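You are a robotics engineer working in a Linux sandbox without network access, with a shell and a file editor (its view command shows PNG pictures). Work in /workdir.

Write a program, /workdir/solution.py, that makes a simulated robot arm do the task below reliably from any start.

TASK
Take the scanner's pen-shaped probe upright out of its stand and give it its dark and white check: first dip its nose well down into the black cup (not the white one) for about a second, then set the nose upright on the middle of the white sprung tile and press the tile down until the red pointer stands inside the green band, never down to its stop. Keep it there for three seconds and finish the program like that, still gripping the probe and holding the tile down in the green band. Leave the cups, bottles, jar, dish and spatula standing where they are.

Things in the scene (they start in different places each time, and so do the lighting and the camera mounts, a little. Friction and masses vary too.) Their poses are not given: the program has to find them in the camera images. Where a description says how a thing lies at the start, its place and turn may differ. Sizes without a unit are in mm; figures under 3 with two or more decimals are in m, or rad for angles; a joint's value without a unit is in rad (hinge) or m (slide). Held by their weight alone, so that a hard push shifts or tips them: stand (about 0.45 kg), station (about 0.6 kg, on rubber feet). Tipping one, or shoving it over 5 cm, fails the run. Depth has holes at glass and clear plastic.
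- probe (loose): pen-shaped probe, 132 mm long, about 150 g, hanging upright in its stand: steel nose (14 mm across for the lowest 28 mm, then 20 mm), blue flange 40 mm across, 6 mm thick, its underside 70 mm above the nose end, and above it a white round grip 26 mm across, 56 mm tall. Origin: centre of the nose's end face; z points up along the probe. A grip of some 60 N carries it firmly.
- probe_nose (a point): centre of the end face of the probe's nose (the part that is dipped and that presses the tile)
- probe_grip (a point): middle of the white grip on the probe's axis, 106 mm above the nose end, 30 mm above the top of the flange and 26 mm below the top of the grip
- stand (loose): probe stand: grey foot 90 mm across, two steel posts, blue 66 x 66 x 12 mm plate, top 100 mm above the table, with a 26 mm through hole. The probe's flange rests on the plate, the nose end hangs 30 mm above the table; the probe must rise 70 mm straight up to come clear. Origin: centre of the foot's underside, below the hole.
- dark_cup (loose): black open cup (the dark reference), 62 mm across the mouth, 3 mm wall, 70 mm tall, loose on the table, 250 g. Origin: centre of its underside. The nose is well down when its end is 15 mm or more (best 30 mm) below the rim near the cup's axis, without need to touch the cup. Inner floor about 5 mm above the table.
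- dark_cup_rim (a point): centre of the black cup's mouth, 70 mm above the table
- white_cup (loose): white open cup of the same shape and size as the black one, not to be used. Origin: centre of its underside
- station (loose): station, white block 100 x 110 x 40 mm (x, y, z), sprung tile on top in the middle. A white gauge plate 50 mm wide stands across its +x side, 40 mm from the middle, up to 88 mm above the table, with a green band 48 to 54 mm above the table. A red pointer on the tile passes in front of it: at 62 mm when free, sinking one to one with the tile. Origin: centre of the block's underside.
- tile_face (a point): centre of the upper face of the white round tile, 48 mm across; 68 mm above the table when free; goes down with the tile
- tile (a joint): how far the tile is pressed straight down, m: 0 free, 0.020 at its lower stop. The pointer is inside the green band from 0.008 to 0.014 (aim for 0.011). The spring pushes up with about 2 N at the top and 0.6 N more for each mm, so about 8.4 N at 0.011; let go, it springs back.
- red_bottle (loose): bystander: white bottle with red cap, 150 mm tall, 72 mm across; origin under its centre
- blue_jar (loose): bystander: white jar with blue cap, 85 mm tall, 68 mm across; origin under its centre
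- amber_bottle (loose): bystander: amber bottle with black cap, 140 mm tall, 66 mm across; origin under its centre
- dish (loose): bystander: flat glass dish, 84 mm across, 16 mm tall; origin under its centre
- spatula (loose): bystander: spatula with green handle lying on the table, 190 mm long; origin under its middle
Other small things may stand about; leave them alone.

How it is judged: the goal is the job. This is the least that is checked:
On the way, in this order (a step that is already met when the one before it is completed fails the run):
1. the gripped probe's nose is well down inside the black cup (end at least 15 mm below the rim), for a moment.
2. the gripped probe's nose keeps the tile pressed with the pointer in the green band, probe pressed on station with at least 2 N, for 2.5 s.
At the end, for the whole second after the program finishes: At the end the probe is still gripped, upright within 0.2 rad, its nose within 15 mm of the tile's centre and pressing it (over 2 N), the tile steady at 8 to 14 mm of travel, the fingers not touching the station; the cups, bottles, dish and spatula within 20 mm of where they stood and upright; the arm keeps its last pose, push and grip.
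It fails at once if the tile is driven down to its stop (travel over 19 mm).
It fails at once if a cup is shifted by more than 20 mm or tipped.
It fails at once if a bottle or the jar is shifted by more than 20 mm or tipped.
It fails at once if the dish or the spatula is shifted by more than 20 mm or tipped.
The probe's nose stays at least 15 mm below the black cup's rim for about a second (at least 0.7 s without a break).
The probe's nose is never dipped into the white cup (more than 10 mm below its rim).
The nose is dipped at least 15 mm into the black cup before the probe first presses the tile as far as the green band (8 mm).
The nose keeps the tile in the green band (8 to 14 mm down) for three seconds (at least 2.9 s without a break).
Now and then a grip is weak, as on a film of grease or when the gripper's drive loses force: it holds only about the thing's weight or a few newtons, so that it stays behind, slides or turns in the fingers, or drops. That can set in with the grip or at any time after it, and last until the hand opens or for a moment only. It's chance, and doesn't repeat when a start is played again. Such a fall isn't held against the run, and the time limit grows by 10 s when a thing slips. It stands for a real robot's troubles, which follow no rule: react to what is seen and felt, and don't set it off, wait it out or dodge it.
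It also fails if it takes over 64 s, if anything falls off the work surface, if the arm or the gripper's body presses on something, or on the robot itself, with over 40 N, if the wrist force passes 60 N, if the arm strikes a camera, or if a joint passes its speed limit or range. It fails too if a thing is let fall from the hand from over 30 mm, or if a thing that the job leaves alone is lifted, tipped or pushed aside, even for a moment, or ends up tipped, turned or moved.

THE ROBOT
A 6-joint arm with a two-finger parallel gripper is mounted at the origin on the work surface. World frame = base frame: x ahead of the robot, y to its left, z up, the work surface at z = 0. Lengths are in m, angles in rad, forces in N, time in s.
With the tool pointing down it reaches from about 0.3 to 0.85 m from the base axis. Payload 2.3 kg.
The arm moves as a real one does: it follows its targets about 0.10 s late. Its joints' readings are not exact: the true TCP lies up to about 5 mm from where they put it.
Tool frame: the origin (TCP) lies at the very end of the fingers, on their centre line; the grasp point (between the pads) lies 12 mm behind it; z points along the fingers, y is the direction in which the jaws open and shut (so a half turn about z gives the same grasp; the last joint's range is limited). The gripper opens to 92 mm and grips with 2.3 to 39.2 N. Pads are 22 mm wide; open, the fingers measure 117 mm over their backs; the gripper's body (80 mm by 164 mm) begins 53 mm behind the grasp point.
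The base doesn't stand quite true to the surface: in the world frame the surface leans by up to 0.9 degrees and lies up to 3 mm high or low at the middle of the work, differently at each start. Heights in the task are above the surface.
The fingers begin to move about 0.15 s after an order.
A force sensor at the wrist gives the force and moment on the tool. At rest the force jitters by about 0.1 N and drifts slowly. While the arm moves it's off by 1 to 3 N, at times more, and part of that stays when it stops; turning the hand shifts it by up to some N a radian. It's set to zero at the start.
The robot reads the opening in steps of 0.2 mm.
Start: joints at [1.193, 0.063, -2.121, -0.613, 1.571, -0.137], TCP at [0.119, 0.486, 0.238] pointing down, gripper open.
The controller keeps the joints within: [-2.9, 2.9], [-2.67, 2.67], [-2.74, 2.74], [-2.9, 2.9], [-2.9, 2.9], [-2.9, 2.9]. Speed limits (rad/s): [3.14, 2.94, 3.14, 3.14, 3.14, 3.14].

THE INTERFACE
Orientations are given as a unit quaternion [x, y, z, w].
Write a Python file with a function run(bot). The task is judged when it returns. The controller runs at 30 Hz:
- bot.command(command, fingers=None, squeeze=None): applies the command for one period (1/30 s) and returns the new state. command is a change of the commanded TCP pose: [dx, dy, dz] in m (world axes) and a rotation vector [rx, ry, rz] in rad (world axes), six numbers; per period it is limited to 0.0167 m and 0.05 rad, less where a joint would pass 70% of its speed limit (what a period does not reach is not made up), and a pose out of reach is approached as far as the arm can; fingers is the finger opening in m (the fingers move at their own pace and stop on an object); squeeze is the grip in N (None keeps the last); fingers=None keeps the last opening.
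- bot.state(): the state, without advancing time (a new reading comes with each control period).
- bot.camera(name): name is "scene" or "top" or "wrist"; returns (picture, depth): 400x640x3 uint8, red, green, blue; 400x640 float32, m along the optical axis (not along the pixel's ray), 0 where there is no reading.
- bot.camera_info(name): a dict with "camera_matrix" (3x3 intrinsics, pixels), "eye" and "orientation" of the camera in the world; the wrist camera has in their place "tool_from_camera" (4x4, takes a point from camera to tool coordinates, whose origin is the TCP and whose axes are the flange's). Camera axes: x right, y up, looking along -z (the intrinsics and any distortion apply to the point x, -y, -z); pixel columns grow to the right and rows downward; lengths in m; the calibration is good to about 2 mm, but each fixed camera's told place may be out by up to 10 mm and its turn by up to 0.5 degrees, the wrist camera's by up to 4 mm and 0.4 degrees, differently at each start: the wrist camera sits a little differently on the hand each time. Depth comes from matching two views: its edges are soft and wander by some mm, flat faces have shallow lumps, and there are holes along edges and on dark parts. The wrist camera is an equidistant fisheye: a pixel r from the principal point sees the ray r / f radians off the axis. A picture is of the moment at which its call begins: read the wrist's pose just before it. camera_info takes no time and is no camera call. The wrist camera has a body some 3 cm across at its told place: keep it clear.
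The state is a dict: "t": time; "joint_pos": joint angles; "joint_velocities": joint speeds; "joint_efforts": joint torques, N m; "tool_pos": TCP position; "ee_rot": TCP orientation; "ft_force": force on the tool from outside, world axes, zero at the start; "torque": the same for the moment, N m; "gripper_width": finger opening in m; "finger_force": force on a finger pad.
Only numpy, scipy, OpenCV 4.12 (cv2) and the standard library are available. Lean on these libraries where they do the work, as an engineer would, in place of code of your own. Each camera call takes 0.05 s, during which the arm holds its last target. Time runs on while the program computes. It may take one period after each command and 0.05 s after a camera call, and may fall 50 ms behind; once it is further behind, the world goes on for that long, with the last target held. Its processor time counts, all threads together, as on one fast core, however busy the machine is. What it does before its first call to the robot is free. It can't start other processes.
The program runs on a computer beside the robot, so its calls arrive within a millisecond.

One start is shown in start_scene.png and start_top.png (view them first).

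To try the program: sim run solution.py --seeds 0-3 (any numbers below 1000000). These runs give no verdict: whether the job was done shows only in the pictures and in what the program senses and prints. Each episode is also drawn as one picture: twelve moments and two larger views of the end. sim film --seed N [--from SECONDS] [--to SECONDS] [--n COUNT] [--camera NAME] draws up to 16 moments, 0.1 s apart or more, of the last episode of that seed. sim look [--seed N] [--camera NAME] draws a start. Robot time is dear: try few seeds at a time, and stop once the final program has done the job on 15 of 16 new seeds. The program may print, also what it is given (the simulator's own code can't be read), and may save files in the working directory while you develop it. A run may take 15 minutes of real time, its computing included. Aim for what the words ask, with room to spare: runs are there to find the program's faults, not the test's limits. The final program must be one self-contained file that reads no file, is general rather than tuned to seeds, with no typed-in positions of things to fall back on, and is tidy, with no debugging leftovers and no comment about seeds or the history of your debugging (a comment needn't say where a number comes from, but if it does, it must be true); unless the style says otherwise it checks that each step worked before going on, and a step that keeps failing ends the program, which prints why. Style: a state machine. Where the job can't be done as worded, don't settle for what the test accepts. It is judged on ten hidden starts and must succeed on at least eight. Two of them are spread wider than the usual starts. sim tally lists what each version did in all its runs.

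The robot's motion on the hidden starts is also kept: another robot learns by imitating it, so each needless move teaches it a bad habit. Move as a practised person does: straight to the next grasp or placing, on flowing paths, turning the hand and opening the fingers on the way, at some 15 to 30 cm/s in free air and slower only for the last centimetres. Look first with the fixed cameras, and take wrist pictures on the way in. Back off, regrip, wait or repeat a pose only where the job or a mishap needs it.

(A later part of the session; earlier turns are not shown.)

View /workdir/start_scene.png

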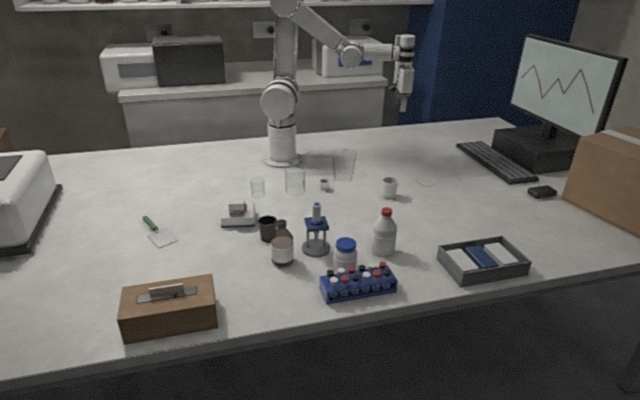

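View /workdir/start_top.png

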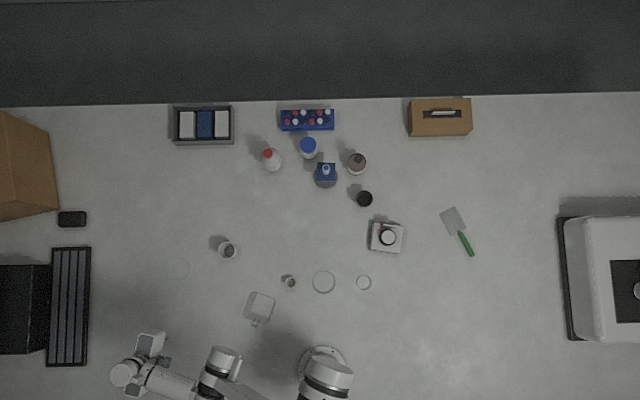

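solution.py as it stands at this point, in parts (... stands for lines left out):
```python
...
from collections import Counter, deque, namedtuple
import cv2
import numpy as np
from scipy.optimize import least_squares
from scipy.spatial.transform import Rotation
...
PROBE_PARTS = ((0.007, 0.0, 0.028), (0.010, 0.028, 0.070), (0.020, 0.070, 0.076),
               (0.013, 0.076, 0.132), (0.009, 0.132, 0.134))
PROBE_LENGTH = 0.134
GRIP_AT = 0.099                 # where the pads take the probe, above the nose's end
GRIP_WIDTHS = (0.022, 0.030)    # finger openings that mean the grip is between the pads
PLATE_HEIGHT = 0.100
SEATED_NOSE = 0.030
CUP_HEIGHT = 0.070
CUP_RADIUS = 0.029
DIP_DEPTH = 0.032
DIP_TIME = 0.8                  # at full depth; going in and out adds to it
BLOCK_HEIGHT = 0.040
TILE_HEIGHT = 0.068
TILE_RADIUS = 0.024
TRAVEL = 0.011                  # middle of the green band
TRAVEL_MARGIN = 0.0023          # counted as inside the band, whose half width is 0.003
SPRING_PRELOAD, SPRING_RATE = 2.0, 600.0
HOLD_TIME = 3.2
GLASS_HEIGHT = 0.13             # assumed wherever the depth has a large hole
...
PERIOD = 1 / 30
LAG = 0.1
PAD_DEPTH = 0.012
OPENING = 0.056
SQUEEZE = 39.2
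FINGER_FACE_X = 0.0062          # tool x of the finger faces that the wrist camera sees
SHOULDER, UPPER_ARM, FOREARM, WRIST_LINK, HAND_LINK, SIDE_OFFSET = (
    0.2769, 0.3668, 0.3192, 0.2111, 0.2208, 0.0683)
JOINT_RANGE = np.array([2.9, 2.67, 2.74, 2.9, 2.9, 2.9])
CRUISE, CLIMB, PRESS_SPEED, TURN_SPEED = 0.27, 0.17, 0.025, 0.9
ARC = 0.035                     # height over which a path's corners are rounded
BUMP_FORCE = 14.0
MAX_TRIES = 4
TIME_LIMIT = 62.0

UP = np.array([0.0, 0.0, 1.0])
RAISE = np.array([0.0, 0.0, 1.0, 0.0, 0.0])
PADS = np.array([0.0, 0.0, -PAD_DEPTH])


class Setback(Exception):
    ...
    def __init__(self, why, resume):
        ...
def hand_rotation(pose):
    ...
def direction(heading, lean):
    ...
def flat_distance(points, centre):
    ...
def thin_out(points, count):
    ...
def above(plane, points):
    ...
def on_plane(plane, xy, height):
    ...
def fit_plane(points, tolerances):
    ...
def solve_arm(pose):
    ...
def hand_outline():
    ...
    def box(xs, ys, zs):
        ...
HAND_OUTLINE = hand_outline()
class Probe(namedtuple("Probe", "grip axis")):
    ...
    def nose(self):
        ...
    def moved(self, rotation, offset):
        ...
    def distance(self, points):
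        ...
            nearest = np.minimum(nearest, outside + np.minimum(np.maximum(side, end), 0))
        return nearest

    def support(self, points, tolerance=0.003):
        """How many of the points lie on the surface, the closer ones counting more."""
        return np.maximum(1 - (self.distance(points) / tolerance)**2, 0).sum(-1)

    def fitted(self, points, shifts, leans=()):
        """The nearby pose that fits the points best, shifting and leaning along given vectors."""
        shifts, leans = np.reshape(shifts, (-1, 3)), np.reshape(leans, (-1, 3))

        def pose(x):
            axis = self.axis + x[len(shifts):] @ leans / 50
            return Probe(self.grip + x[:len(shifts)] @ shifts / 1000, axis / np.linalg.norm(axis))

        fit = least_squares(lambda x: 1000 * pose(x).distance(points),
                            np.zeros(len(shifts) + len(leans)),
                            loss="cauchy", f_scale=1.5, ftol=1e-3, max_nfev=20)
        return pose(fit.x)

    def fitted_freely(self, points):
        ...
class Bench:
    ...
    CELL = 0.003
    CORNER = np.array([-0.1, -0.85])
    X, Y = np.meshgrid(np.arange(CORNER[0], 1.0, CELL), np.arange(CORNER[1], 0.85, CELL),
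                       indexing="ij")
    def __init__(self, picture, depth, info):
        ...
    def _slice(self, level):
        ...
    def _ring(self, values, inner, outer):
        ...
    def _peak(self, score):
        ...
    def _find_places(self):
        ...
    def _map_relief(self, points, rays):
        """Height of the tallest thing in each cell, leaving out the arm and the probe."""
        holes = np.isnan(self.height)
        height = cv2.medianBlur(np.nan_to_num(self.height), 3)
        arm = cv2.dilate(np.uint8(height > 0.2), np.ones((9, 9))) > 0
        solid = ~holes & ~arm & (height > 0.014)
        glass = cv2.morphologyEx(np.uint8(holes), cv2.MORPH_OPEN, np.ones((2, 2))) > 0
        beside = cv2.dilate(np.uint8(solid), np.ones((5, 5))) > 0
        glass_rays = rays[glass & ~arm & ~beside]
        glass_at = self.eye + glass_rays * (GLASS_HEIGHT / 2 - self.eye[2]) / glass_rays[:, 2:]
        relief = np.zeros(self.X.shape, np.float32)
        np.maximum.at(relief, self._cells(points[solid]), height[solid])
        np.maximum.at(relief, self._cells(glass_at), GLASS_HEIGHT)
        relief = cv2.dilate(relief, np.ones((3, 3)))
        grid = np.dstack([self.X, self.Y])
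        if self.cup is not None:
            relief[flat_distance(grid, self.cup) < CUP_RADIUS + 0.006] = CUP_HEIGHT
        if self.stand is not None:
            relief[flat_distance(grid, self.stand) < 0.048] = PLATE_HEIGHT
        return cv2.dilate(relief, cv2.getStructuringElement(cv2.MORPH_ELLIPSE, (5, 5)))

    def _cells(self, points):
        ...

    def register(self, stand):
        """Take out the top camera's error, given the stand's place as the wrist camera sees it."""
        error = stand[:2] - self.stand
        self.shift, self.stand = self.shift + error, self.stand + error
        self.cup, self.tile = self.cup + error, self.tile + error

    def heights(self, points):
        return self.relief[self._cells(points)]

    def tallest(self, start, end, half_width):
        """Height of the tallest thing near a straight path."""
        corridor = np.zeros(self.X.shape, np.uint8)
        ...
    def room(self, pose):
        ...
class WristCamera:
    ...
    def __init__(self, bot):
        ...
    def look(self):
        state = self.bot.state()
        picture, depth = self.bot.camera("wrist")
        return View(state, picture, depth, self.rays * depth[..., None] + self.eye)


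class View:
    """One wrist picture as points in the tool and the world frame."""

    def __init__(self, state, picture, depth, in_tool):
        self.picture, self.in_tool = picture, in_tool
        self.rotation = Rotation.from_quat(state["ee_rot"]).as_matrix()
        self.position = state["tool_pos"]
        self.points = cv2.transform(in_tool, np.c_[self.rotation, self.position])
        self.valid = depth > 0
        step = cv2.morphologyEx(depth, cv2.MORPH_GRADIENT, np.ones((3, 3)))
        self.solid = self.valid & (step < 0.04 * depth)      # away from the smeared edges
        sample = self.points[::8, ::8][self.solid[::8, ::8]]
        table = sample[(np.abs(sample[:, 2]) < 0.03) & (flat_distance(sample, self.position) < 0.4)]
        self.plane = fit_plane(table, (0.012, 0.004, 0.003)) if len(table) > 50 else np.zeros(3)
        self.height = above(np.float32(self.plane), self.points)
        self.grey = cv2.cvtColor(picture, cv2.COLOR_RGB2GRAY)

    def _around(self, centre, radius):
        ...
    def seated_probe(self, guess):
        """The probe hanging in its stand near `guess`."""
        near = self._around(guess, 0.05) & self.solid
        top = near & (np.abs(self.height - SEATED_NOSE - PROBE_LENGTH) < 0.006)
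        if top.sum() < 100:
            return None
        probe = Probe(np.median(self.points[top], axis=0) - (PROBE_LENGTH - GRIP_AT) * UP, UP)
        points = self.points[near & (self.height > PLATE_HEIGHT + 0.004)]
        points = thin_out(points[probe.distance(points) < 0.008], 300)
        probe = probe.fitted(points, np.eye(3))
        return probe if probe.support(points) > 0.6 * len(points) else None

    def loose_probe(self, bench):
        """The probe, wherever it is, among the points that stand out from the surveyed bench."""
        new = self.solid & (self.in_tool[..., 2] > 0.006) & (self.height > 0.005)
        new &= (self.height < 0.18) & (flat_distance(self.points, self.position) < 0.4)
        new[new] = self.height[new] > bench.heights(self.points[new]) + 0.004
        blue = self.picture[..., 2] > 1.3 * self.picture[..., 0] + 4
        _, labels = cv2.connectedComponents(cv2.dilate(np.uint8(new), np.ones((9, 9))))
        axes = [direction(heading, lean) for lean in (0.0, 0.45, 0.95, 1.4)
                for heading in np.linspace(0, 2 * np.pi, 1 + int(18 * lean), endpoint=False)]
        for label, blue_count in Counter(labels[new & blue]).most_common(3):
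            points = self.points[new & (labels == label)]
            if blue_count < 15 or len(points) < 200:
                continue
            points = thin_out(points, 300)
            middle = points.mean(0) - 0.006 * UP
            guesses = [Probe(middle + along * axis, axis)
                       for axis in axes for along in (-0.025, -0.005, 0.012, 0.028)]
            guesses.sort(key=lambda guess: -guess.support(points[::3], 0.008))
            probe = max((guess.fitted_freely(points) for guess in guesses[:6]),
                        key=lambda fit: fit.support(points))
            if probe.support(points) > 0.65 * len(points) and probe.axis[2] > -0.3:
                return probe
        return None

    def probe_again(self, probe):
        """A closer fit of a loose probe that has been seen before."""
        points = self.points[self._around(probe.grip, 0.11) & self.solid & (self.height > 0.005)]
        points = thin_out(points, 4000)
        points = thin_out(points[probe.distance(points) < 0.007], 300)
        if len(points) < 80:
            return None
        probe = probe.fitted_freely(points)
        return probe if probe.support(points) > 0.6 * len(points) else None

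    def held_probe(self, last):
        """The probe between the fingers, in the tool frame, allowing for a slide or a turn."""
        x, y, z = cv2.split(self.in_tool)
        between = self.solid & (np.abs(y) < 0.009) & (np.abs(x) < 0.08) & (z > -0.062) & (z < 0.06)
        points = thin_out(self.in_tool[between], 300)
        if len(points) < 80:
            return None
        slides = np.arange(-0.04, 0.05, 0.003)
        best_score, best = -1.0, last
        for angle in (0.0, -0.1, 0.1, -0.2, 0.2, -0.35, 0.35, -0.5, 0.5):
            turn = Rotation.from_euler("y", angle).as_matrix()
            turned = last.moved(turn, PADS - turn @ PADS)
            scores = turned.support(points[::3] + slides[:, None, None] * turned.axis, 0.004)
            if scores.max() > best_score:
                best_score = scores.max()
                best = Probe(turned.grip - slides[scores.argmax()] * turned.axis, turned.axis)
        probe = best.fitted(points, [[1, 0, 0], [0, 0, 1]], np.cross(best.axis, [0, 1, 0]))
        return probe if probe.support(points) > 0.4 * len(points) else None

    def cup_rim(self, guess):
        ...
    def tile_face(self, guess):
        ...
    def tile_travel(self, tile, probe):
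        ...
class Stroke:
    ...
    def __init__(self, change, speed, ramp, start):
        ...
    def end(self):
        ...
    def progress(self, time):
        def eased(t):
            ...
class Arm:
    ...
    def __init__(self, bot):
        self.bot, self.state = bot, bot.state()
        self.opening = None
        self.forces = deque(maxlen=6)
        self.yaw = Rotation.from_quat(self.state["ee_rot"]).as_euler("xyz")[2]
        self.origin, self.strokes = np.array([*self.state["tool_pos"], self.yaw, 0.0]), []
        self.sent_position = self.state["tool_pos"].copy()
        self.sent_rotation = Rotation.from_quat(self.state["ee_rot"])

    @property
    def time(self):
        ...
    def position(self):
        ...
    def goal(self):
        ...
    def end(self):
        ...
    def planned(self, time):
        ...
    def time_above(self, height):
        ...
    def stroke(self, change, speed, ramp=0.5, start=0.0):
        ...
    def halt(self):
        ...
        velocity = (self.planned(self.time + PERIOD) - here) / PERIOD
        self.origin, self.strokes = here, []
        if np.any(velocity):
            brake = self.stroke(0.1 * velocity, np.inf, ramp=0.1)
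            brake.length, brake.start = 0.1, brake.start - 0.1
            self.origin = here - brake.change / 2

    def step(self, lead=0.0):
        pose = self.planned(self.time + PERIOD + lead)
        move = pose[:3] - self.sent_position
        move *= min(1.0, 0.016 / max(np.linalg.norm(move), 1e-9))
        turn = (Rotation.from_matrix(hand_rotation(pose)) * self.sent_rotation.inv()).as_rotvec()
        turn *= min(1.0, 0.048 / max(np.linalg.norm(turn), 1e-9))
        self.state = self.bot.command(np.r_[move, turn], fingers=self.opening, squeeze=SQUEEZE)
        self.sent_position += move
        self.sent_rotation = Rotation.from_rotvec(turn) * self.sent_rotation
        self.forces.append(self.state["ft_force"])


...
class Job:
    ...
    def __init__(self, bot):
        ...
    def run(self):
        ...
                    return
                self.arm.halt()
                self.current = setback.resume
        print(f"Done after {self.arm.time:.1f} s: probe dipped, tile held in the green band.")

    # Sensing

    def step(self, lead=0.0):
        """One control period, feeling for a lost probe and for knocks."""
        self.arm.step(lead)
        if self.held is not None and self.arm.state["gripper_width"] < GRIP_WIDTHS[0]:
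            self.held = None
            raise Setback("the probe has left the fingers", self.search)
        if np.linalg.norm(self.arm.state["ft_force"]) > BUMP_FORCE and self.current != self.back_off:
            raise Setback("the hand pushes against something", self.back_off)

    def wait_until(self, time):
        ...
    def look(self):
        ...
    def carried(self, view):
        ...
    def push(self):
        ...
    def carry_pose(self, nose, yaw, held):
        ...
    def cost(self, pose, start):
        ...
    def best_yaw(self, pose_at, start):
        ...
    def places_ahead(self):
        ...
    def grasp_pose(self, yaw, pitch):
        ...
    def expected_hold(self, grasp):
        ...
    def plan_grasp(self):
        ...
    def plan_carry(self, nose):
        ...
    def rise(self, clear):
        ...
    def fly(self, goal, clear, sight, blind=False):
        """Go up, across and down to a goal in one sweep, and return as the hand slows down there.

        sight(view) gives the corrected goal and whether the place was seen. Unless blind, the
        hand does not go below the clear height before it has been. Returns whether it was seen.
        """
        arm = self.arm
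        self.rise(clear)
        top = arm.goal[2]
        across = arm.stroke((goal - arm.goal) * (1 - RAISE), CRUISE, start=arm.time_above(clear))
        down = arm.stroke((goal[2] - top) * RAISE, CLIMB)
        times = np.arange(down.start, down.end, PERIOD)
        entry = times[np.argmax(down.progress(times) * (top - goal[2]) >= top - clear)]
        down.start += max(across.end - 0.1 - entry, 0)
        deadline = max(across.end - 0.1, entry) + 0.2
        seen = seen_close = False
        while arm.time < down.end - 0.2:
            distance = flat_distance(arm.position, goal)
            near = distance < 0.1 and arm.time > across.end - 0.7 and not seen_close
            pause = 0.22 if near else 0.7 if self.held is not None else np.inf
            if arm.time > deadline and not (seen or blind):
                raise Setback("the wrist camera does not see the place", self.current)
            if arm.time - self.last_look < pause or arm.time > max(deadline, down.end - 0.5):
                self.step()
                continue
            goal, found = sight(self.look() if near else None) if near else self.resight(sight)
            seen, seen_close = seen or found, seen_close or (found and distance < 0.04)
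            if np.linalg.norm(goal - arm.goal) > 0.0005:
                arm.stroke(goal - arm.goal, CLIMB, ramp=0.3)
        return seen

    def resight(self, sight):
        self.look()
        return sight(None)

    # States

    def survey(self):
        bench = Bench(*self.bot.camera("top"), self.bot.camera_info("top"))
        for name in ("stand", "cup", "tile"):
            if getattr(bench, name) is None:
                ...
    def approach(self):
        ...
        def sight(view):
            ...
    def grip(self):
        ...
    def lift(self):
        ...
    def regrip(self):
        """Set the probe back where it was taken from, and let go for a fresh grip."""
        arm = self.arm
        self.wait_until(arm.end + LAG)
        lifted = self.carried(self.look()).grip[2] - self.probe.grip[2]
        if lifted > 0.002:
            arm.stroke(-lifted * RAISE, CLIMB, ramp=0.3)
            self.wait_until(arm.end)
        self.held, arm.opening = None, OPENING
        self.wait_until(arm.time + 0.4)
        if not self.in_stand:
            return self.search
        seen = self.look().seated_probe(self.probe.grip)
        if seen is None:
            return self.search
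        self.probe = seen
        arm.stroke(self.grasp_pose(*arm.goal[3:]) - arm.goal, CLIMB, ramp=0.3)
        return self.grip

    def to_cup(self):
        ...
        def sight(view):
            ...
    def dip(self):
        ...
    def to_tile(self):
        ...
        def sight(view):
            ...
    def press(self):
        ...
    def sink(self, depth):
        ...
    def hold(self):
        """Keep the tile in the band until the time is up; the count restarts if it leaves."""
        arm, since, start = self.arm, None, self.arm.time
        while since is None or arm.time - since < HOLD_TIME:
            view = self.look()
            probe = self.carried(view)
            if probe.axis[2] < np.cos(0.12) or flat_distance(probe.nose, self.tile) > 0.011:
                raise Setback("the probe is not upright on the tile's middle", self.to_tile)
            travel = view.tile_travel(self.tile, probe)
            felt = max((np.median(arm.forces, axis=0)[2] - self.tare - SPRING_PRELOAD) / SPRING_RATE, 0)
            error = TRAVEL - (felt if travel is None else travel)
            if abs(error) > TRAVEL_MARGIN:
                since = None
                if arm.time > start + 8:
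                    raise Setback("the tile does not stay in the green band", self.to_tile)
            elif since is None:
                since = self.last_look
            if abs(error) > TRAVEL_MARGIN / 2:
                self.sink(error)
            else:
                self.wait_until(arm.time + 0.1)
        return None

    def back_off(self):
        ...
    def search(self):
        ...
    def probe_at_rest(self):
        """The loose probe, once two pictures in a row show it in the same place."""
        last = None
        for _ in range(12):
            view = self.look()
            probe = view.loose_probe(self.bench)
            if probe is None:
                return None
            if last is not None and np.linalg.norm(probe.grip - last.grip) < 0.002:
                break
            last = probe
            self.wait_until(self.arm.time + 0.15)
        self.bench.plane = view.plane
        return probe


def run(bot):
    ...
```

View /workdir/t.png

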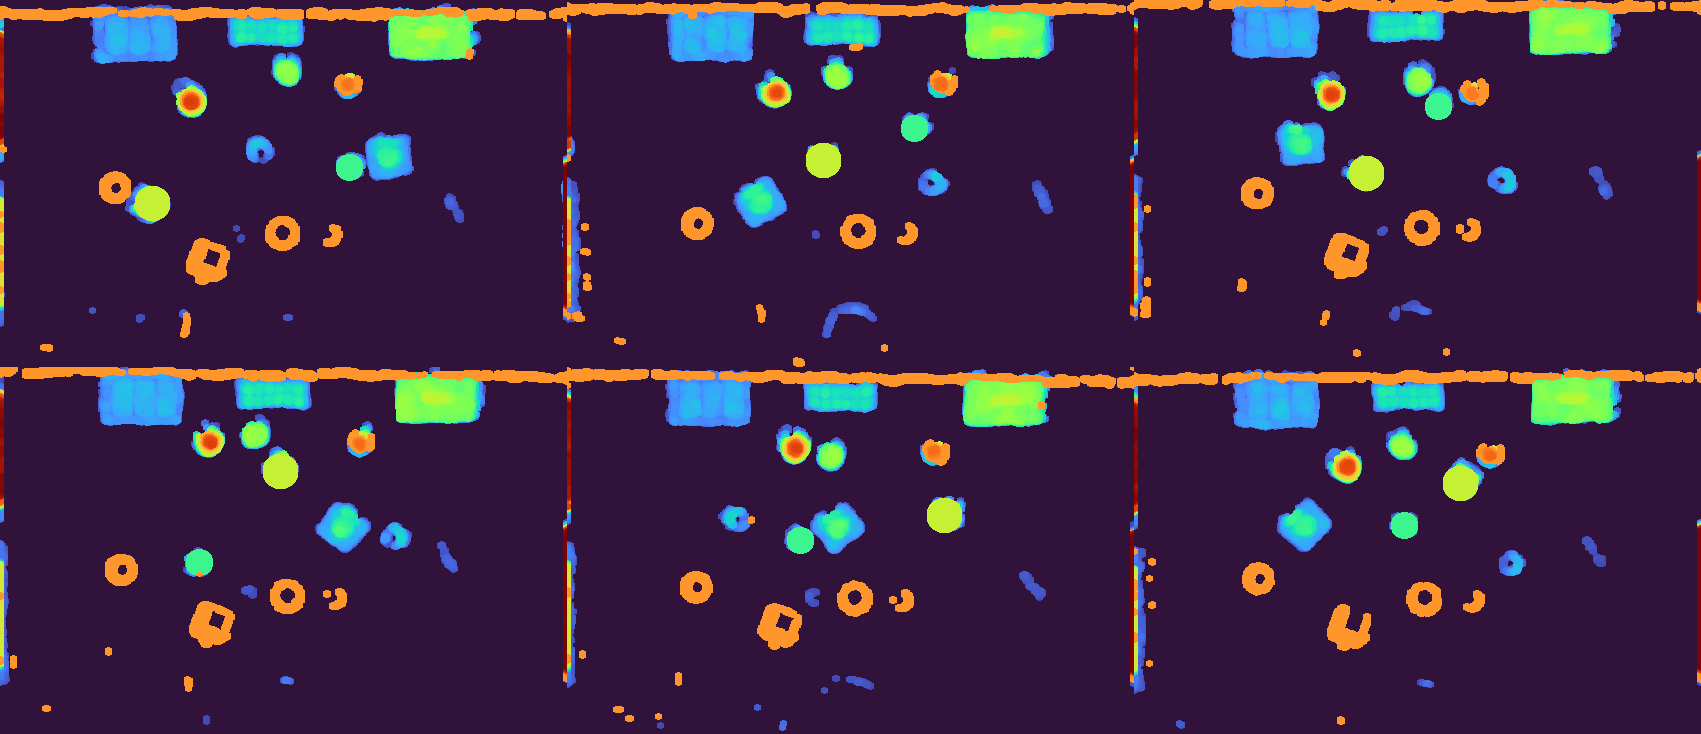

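```bash
cd /workdir; cat > p1.py <<'E'
s=open('solution.py').read()
def rep(a,b):
    global s
    assert s.count(a)==1,(s.count(a),a)
    s=s.replace(a,b)
rep('''        glass = cv2.morphologyEx(np.uint8(holes), cv2.MORPH_OPEN, np.ones((2, 2))) > 0
        beside = cv2.dilate(np.uint8(solid), np.ones((5, 5))) > 0
        glass_rays = rays[glass & ~arm & ~beside]
''','''        beside = cv2.dilate(np.uint8(solid), np.ones((5, 5))) > 0
        _, labels, stats, _ = cv2.connectedComponentsWithStats(np.uint8(holes & ~arm & ~beside))
        glass_rays = rays[(labels > 0) & (stats[labels, cv2.CC_STAT_AREA] >= 15)]
''')
rep('''        relief = cv2.dilate(relief, np.ones((3, 3)))
''','''        relief = cv2.dilate(relief, cv2.getStructuringElement(cv2.MORPH_ELLIPSE, (7, 7)))
''')
rep("CUP_RADIUS + 0.006]","CUP_RADIUS + 0.01]")
rep("< 0.048] = PLATE_HEIGHT","< 0.055] = PLATE_HEIGHT")
rep("        return cv2.dilate(relief, cv2.getStructuringElement(cv2.MORPH_ELLIPSE, (5, 5)))\n","        return relief\n")
rep('''    def heights(self, points):''','''    def add(self, view, probe):
        """Enter what a wrist picture shows around the probe: thin walls escape the top camera."""
        others = (view.valid & (view.in_tool[..., 2] > 0.03) & (view.height > 0.01)
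                  & (flat_distance(view.points, probe.grip) < 0.15))
        points, height = view.points[others], view.height[others]
        rays = points - view.eye
        rays /= np.linalg.norm(rays, axis=1, keepdims=True)
        # The probe's smeared outline lies behind it along the line of sight.
        apart = np.all([probe.distance(points - back * rays) > 0.008
                        for back in np.arange(0, 0.1, 0.01)], axis=0)
        np.maximum.at(self.relief, self._cells(points[apart]), height[apart])

    def heights(self, points):''')
rep('''        return View(state, picture, depth, self.rays * depth[..., None] + self.eye)''','''        return View(state, picture, depth, self.rays, self.eye)''')
rep('''depth, in_tool):
        self.picture, self.in_tool = picture, in_tool
''','''depth, rays, eye):
        self.picture, self.in_tool = picture, rays * depth[..., None] + eye
''')
rep('''        self.points = cv2.transform(in_tool,''','''        self.eye = self.rotation @ eye + self.position
        self.points = cv2.transform(self.in_tool,''')
a=s.index("        blue = self.picture[..., 2] > 1.3");b=s.index("    def probe_again")
s=s[:a]+'''        blue = new & (self.picture[..., 2] > 1.3 * self.picture[..., 0] + 4)
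        _, labels = cv2.connectedComponents(cv2.dilate(np.uint8(blue), np.ones((5, 5))))
        axes = [direction(heading, lean) for lean in (0.0, 0.45, 0.95, 1.4)
                for heading in np.linspace(0, 2 * np.pi, 1 + int(18 * lean), endpoint=False)]
        candidates = self.points[new]
        for label, size in Counter(labels[blue]).most_common(4):
            if size < 15:
                break
            # A blue patch is either the flange or the cap on top.
            patch = self.points[blue & (labels == label)].mean(0)
            points = thin_out(candidates[np.linalg.norm(candidates - patch, axis=1) < 0.085], 400)
            guesses = [Probe(patch + (GRIP_AT - at) * axis - 0.012 * np.hypot(*axis[:2]) * UP, axis)
                       for axis in axes for at in (0.074, PROBE_LENGTH)]
            guesses.sort(key=lambda guess: -guess.support(points[::3], 0.01))
            fits = [guess.fitted_freely(points, 0.015) for guess in guesses[:5]]
            probe = max(fits, key=lambda fit: fit.support(points))
            on_it = points[np.abs(probe.distance(points)) < 0.002]
            if (len(on_it) > 80 and probe.explains(points) and np.ptp(on_it @ probe.axis) > 0.04
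                    and abs(probe.distance(patch)) < 0.01 and probe.axis[2] > -0.3):
                return probe
        return None

'''+s[b:]
a=s.index("    def fitted(self");b=s.index("# ---",a)
s=s[:a]+'''    def explains(self, points):
        """Whether the points close to the probe lie on its surface."""
        close = points[self.distance(points) < 0.008]
        return len(close) >= 60 and self.support(close) > 0.65 * len(close)

    def fitted(self, points, within, shifts, leans=()):
        """The nearby pose that best fits the points close to it, moving along the given vectors."""
        shifts, leans = np.reshape(shifts, (-1, 3)), np.reshape(leans, (-1, 3))
        points = points[self.distance(points) < within]
        if len(points) < 20:
            return self

        def pose(x):
            axis = self.axis + x[len(shifts):] @ leans / 50
            return Probe(self.grip + x[:len(shifts)] @ shifts / 1000, axis / np.linalg.norm(axis))

        fit = least_squares(lambda x: 1000 * pose(x).distance(points),
                            np.zeros(len(shifts) + len(leans)),
                            loss="cauchy", f_scale=1.5, ftol=3e-4, max_nfev=20)
        return pose(fit.x)

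    def fitted_freely(self, points, within):
        return self.fitted(points, within, np.eye(3), np.linalg.svd(self.axis[None])[2][1:])


'''+s[b:]
rep('''        points = self.points[near & (self.height > PLATE_HEIGHT + 0.004)]
        points = thin_out(points[probe.distance(points) < 0.008], 300)
        probe = probe.fitted(points, np.eye(3))
        return probe if probe.support(points) > 0.6 * len(points) else None
''','''        points = thin_out(self.points[near & (self.height > PLATE_HEIGHT + 0.004)], 400)
        probe = probe.fitted(points, 0.008, np.eye(3))
        return probe if probe.explains(points) else None
''')
rep('''        points = thin_out(points[probe.distance(points) < 0.007], 300)
        if len(points) < 80:
            return None
        probe = probe.fitted_freely(points)
        return probe if probe.support(points) > 0.6 * len(points) else None
''','''        points = thin_out(points[probe.distance(points) < 0.012], 300)
        probe = probe.fitted_freely(points, 0.008)
        return probe if probe.explains(points) else None
''')
rep('''        probe = best.fitted(points, [[1, 0, 0], [0, 0, 1]], np.cross(best.axis, [0, 1, 0]))
        return probe if probe.support(points) > 0.4 * len(points) else None
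''','''        for within in (0.005, 0.002):
            best = best.fitted(points, within, np.eye(3)[::2], np.cross(best.axis, [0, 1, 0]))
        return best if best.explains(points) else None
''')
rep('''            goal, found = sight(self.look() if near else None) if near else self.resight(sight)
''','''            view = self.look()
            goal, found = sight(view if near else None)
''')
rep('''    def resight(self, sight):
        self.look()
        return sight(None)

''','')
rep("TIME_LIMIT = 62.0\n","")
rep('''        self.yaw = Rotation.from_quat(self.state["ee_rot"]).as_euler("xyz")[2]
        self.origin, self.strokes = np.array([*self.state["tool_pos"], self.yaw, 0.0]), []
        self.sent_position = self.state["tool_pos"].copy()
        self.sent_rotation = Rotation.from_quat(self.state["ee_rot"])
''','''        self.sent_position = self.state["tool_pos"].copy()
        self.sent_rotation = Rotation.from_quat(self.state["ee_rot"])
        yaw = self.sent_rotation.as_euler("xyz")[2]
        self.origin, self.strokes = np.array([*self.sent_position, yaw, 0.0]), []
''')
rep('''    def step(self, lead=0.0):
        pose =''','''    def step(self, lead=0.0):
        while self.strokes and self.strokes[0].end < self.time - 0.5:
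            self.origin = self.origin + self.strokes.pop(0).change
        pose =''')
rep('''        if lifted > 0.002:
            arm.stroke(-lifted * RAISE, CLIMB, ramp=0.3)
            self.wait_until(arm.end)
''','''        if lifted > 0.002:
            if self.in_stand:
                seat = self.carry_pose(self.probe.nose, arm.goal[3], self.held)
                arm.stroke((seat - arm.goal) * (1 - RAISE), CLIMB, ramp=0.15)
            arm.stroke(-lifted * RAISE, CLIMB, ramp=0.4)
            self.wait_until(arm.end)
''')
rep('''        self.bench.plane = view.plane
        return probe''','''        self.bench.plane = view.plane
        self.bench.add(view, probe)
        return probe''')
open('solution.py','w').write(s)
E
python p1.py; OMP_NUM_THREADS=1 python off.py | tail -n 32
cat > h.py <<'E'
import sys,pickle,json,numpy as np,time,traceback
S=type(sys)('S');exec(compile(open('/workdir/solution.py').read(),'solution.py','exec'),S.__dict__)
CFG=json.load(open('/workdir/cfg.json'))
class W:
    def __init__(s,b):s.b=b;s.log=[];s.pics=[];s.job=None;s.t0={};s.f=None;s.inj=None;s.done=False
    def state(s):return s.b.state()
    def camera_info(s,n):return s.b.camera_info(n)
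    def camera(s,n):
        st=s.b.state();r=s.b.camera(n);s.pics.append((n,s.name(),st,*r));return r
    def name(s):return s.job.current.__name__ if s.job and s.job.current else ''
    def command(s,c,fingers=None,squeeze=None):
        n=s.name();t=s.b.state()['t']
        if n not in s.t0 or (s.log and s.log[-1][0]!=n): s.t0[n]=t
        if CFG and s.inj is None and n==CFG['state'] and t>=s.t0[n]+CFG['after']: s.inj=t;print('inject',round(t,2))
        if s.inj is not None and not s.done:
            if t>s.inj+CFG['for'] or (fingers and t>s.inj+.3): s.done=True
            else: squeeze=CFG.get('squeeze',squeeze);fingers=CFG.get('fingers',fingers)
        st=s.b.command(c,fingers=fingers,squeeze=squeeze);s.log.append((n,np.array(c),st,s.job.held));return st
def run(bot):
    w=W(bot);ev=[]
    ot=S.View.tile_travel
    def tt(v,*a):
        r=ot(v,*a);ev.append((r,w.job.push(),S.flat_distance(a[1].nose,a[0]),np.arccos(min(1,a[1].axis[2]))));return r
    S.View.tile_travel=tt
    w.job=j=S.Job(w)
    try:j.run()
    except Exception:traceback.print_exc(file=sys.stdout)
    seq=[];[seq.append(f"{n}@{st['t']:.1f}") for i,(n,_,st,_) in enumerate(w.log) if i==0 or w.log[i-1][0]!=n];print(*seq)
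    if ev:print('travel',' '.join('%s/%.1fN'%('-' if e[0] is None else '%.1f'%(e[0]*1e3),e[1]) for e in ev[:5]+ev[-2:]),'off %.1f mm lean %.3f'%(ev[-1][2]*1e3,ev[-1][3]))
    H=[(st['t'],h) for i,(n,_,st,h) in enumerate(w.log) if h is not None and (i==0 or h is not w.log[i-1][3])]
    print('held',' '.join('%.1f:(%.0f,%.0f,%.2f)'%(t,h.grip[0]*1e3,h.grip[2]*1e3,h.axis[0]) for t,h in H[:16]),'minF',min([st['finger_force'] for n,_,st,h in w.log if h is not None] or [0]))
    name='%d_%d'%tuple(np.round(j.bench.stand*100)) if j.bench else 'x';print(name)
    pickle.dump(dict(log=[(a,b,c,None if d is None else tuple(d)) for a,b,c,d in w.log],pics=w.pics,winf=bot.camera_info('wrist'),tinf=bot.camera_info('top'),cup=j.cup,tile=j.tile),open(f'/workdir/d/r_{name}.pk','wb'))
E
echo '{}' > cfg.json
```

```text
  0.82/0.00 [392. 389.]  0.77/0.42 [ 497. -199.]  0.91/0.11 [ 524. -316.]
far 10 18 ms [400.9 373.  133.8]
above 13 13 ms None
near 10 101 ms None (array([400.2, 373. , 133.3]), array([  0.3,  -0.6, 100. ])) 0.0934288501739502
atgrip 7 0 ms
gripped 9 20 ms (array([-2.7,  0. , -9.2]), array([  -0.1,    0. , -100. ]))
lift1 11 23 ms (array([-3. ,  0. , -9.2]), array([   1.,    0., -100.]))
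lift2 10 17 ms (array([-3. ,  0. , -9.2]), array([   0.7,    0. , -100. ]))
cup1 11 28 ms (array([-3. ,  0. , -9.3]), array([   0.9,    0. , -100. ])) [ 505.9 -215. ] [ 504.5 -220.4   73.8]
cup2 9 31 ms (array([-3. ,  0. , -9.2]), array([   1.,    0., -100.])) [ 505.9 -215. ] [ 505.  -220.7   73.8]
cup3 10 23 ms (array([-3.1,  0. , -9.2]), array([   0.9,    0. , -100. ])) [ 505.9 -215. ] [ 504.8 -221.6   73.8]
tile1 8 30 ms (array([-3.1,  0. , -9.3]), array([   0.8,    0. , -100. ])) [ 532.9 -332. ] [ 535.1 -336.7   72.1] 0.00013391214609146523
tile2 13 34 ms (array([-3.1,  0. , -9.3]), array([   1.4,    0. , -100. ])) [ 532.9 -332. ] [ 535.4 -336.4   72. ] 0.00022501039505005288
tile3 15 39 ms (array([-3.2,  0. , -9.3]), array([   1.3,    0. , -100. ])) [ 532.9 -332. ] [ 535.5 -336.3   72. ] 0.0002108542919158976
tile4 18 41 ms (array([-3. ,  0. , -9.3]), array([   0.6,    0. , -100. ])) [ 532.9 -332. ] None 0.0163573092520237
[ -52.6   38.1 -209.4  -90.4  157.  -185.6] [ -52.6   38.1 -209.4  -90.6  157.1 -185.6]
  0.50/0.00 [476. 152.]  0.76/0.41 [680. -64.]  0.90/0.07 [566. 353.]
far 14 26 ms [472.9 151.  129.7]
above 20 21 ms None
near 12 123 ms None (array([472.3, 151.9, 129.7]), array([ -0.6,  -1. , 100. ])) 0.10970020294189453
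atgrip 13 0 ms
gripped 10 20 ms (array([ -1.9,   0. , -10.3]), array([  -0.6,    0. , -100. ]))
lift1 21 30 ms (array([ -1.9,   0. , -10.3]), array([  -0.6,    0. , -100. ]))
lift2 21 19 ms (array([ -1.9,   0. , -10.3]), array([  -0.8,    0. , -100. ]))
cup1 11 26 ms (array([ -1.9,   0. , -10.1]), array([  -1.,    0., -100.])) [676.9 -65. ] [673.9 -67.   69.1]
cup2 12 33 ms (array([ -1.9,   0. , -10.3]), array([  -0.3,    0. , -100. ])) [676.9 -65. ] [674.2 -67.5  69.5]
cup3 21 35 ms (array([ -2. ,   0. , -10.2]), array([  -0.3,    0. , -100. ])) [676.9 -65. ] [673.7 -68.4  69.7]
tile1 15 31 ms (array([ -1.9,   0. , -10.2]), array([  -0.9,    0. , -100. ])) [562.9 352. ] [559.3 342.7  71.4] 0.00015692698955536294
tile2 10 31 ms (array([ -1.9,   0. , -10.1]), array([  -0.4,    0. , -100. ])) [562.9 352. ] [559.  343.2  71.9] 0.00010564464330673623
tile3 10 34 ms (array([ -1.9,   0. , -10.3]), array([  -0.3,    0. , -100. ])) [562.9 352. ] None 9.35188233852427e-05
tile4 9 23 ms (array([ -1.9,   0. , -10.1]), array([  -0.4,    0. , -100. ])) [562.9 352. ] None 0.011613517135381703
[ -19.7   65.  -162.9  -70.8  157.1 -152.7] [ -19.7   65.  -162.8  -70.6  157.1 -152.7]
```

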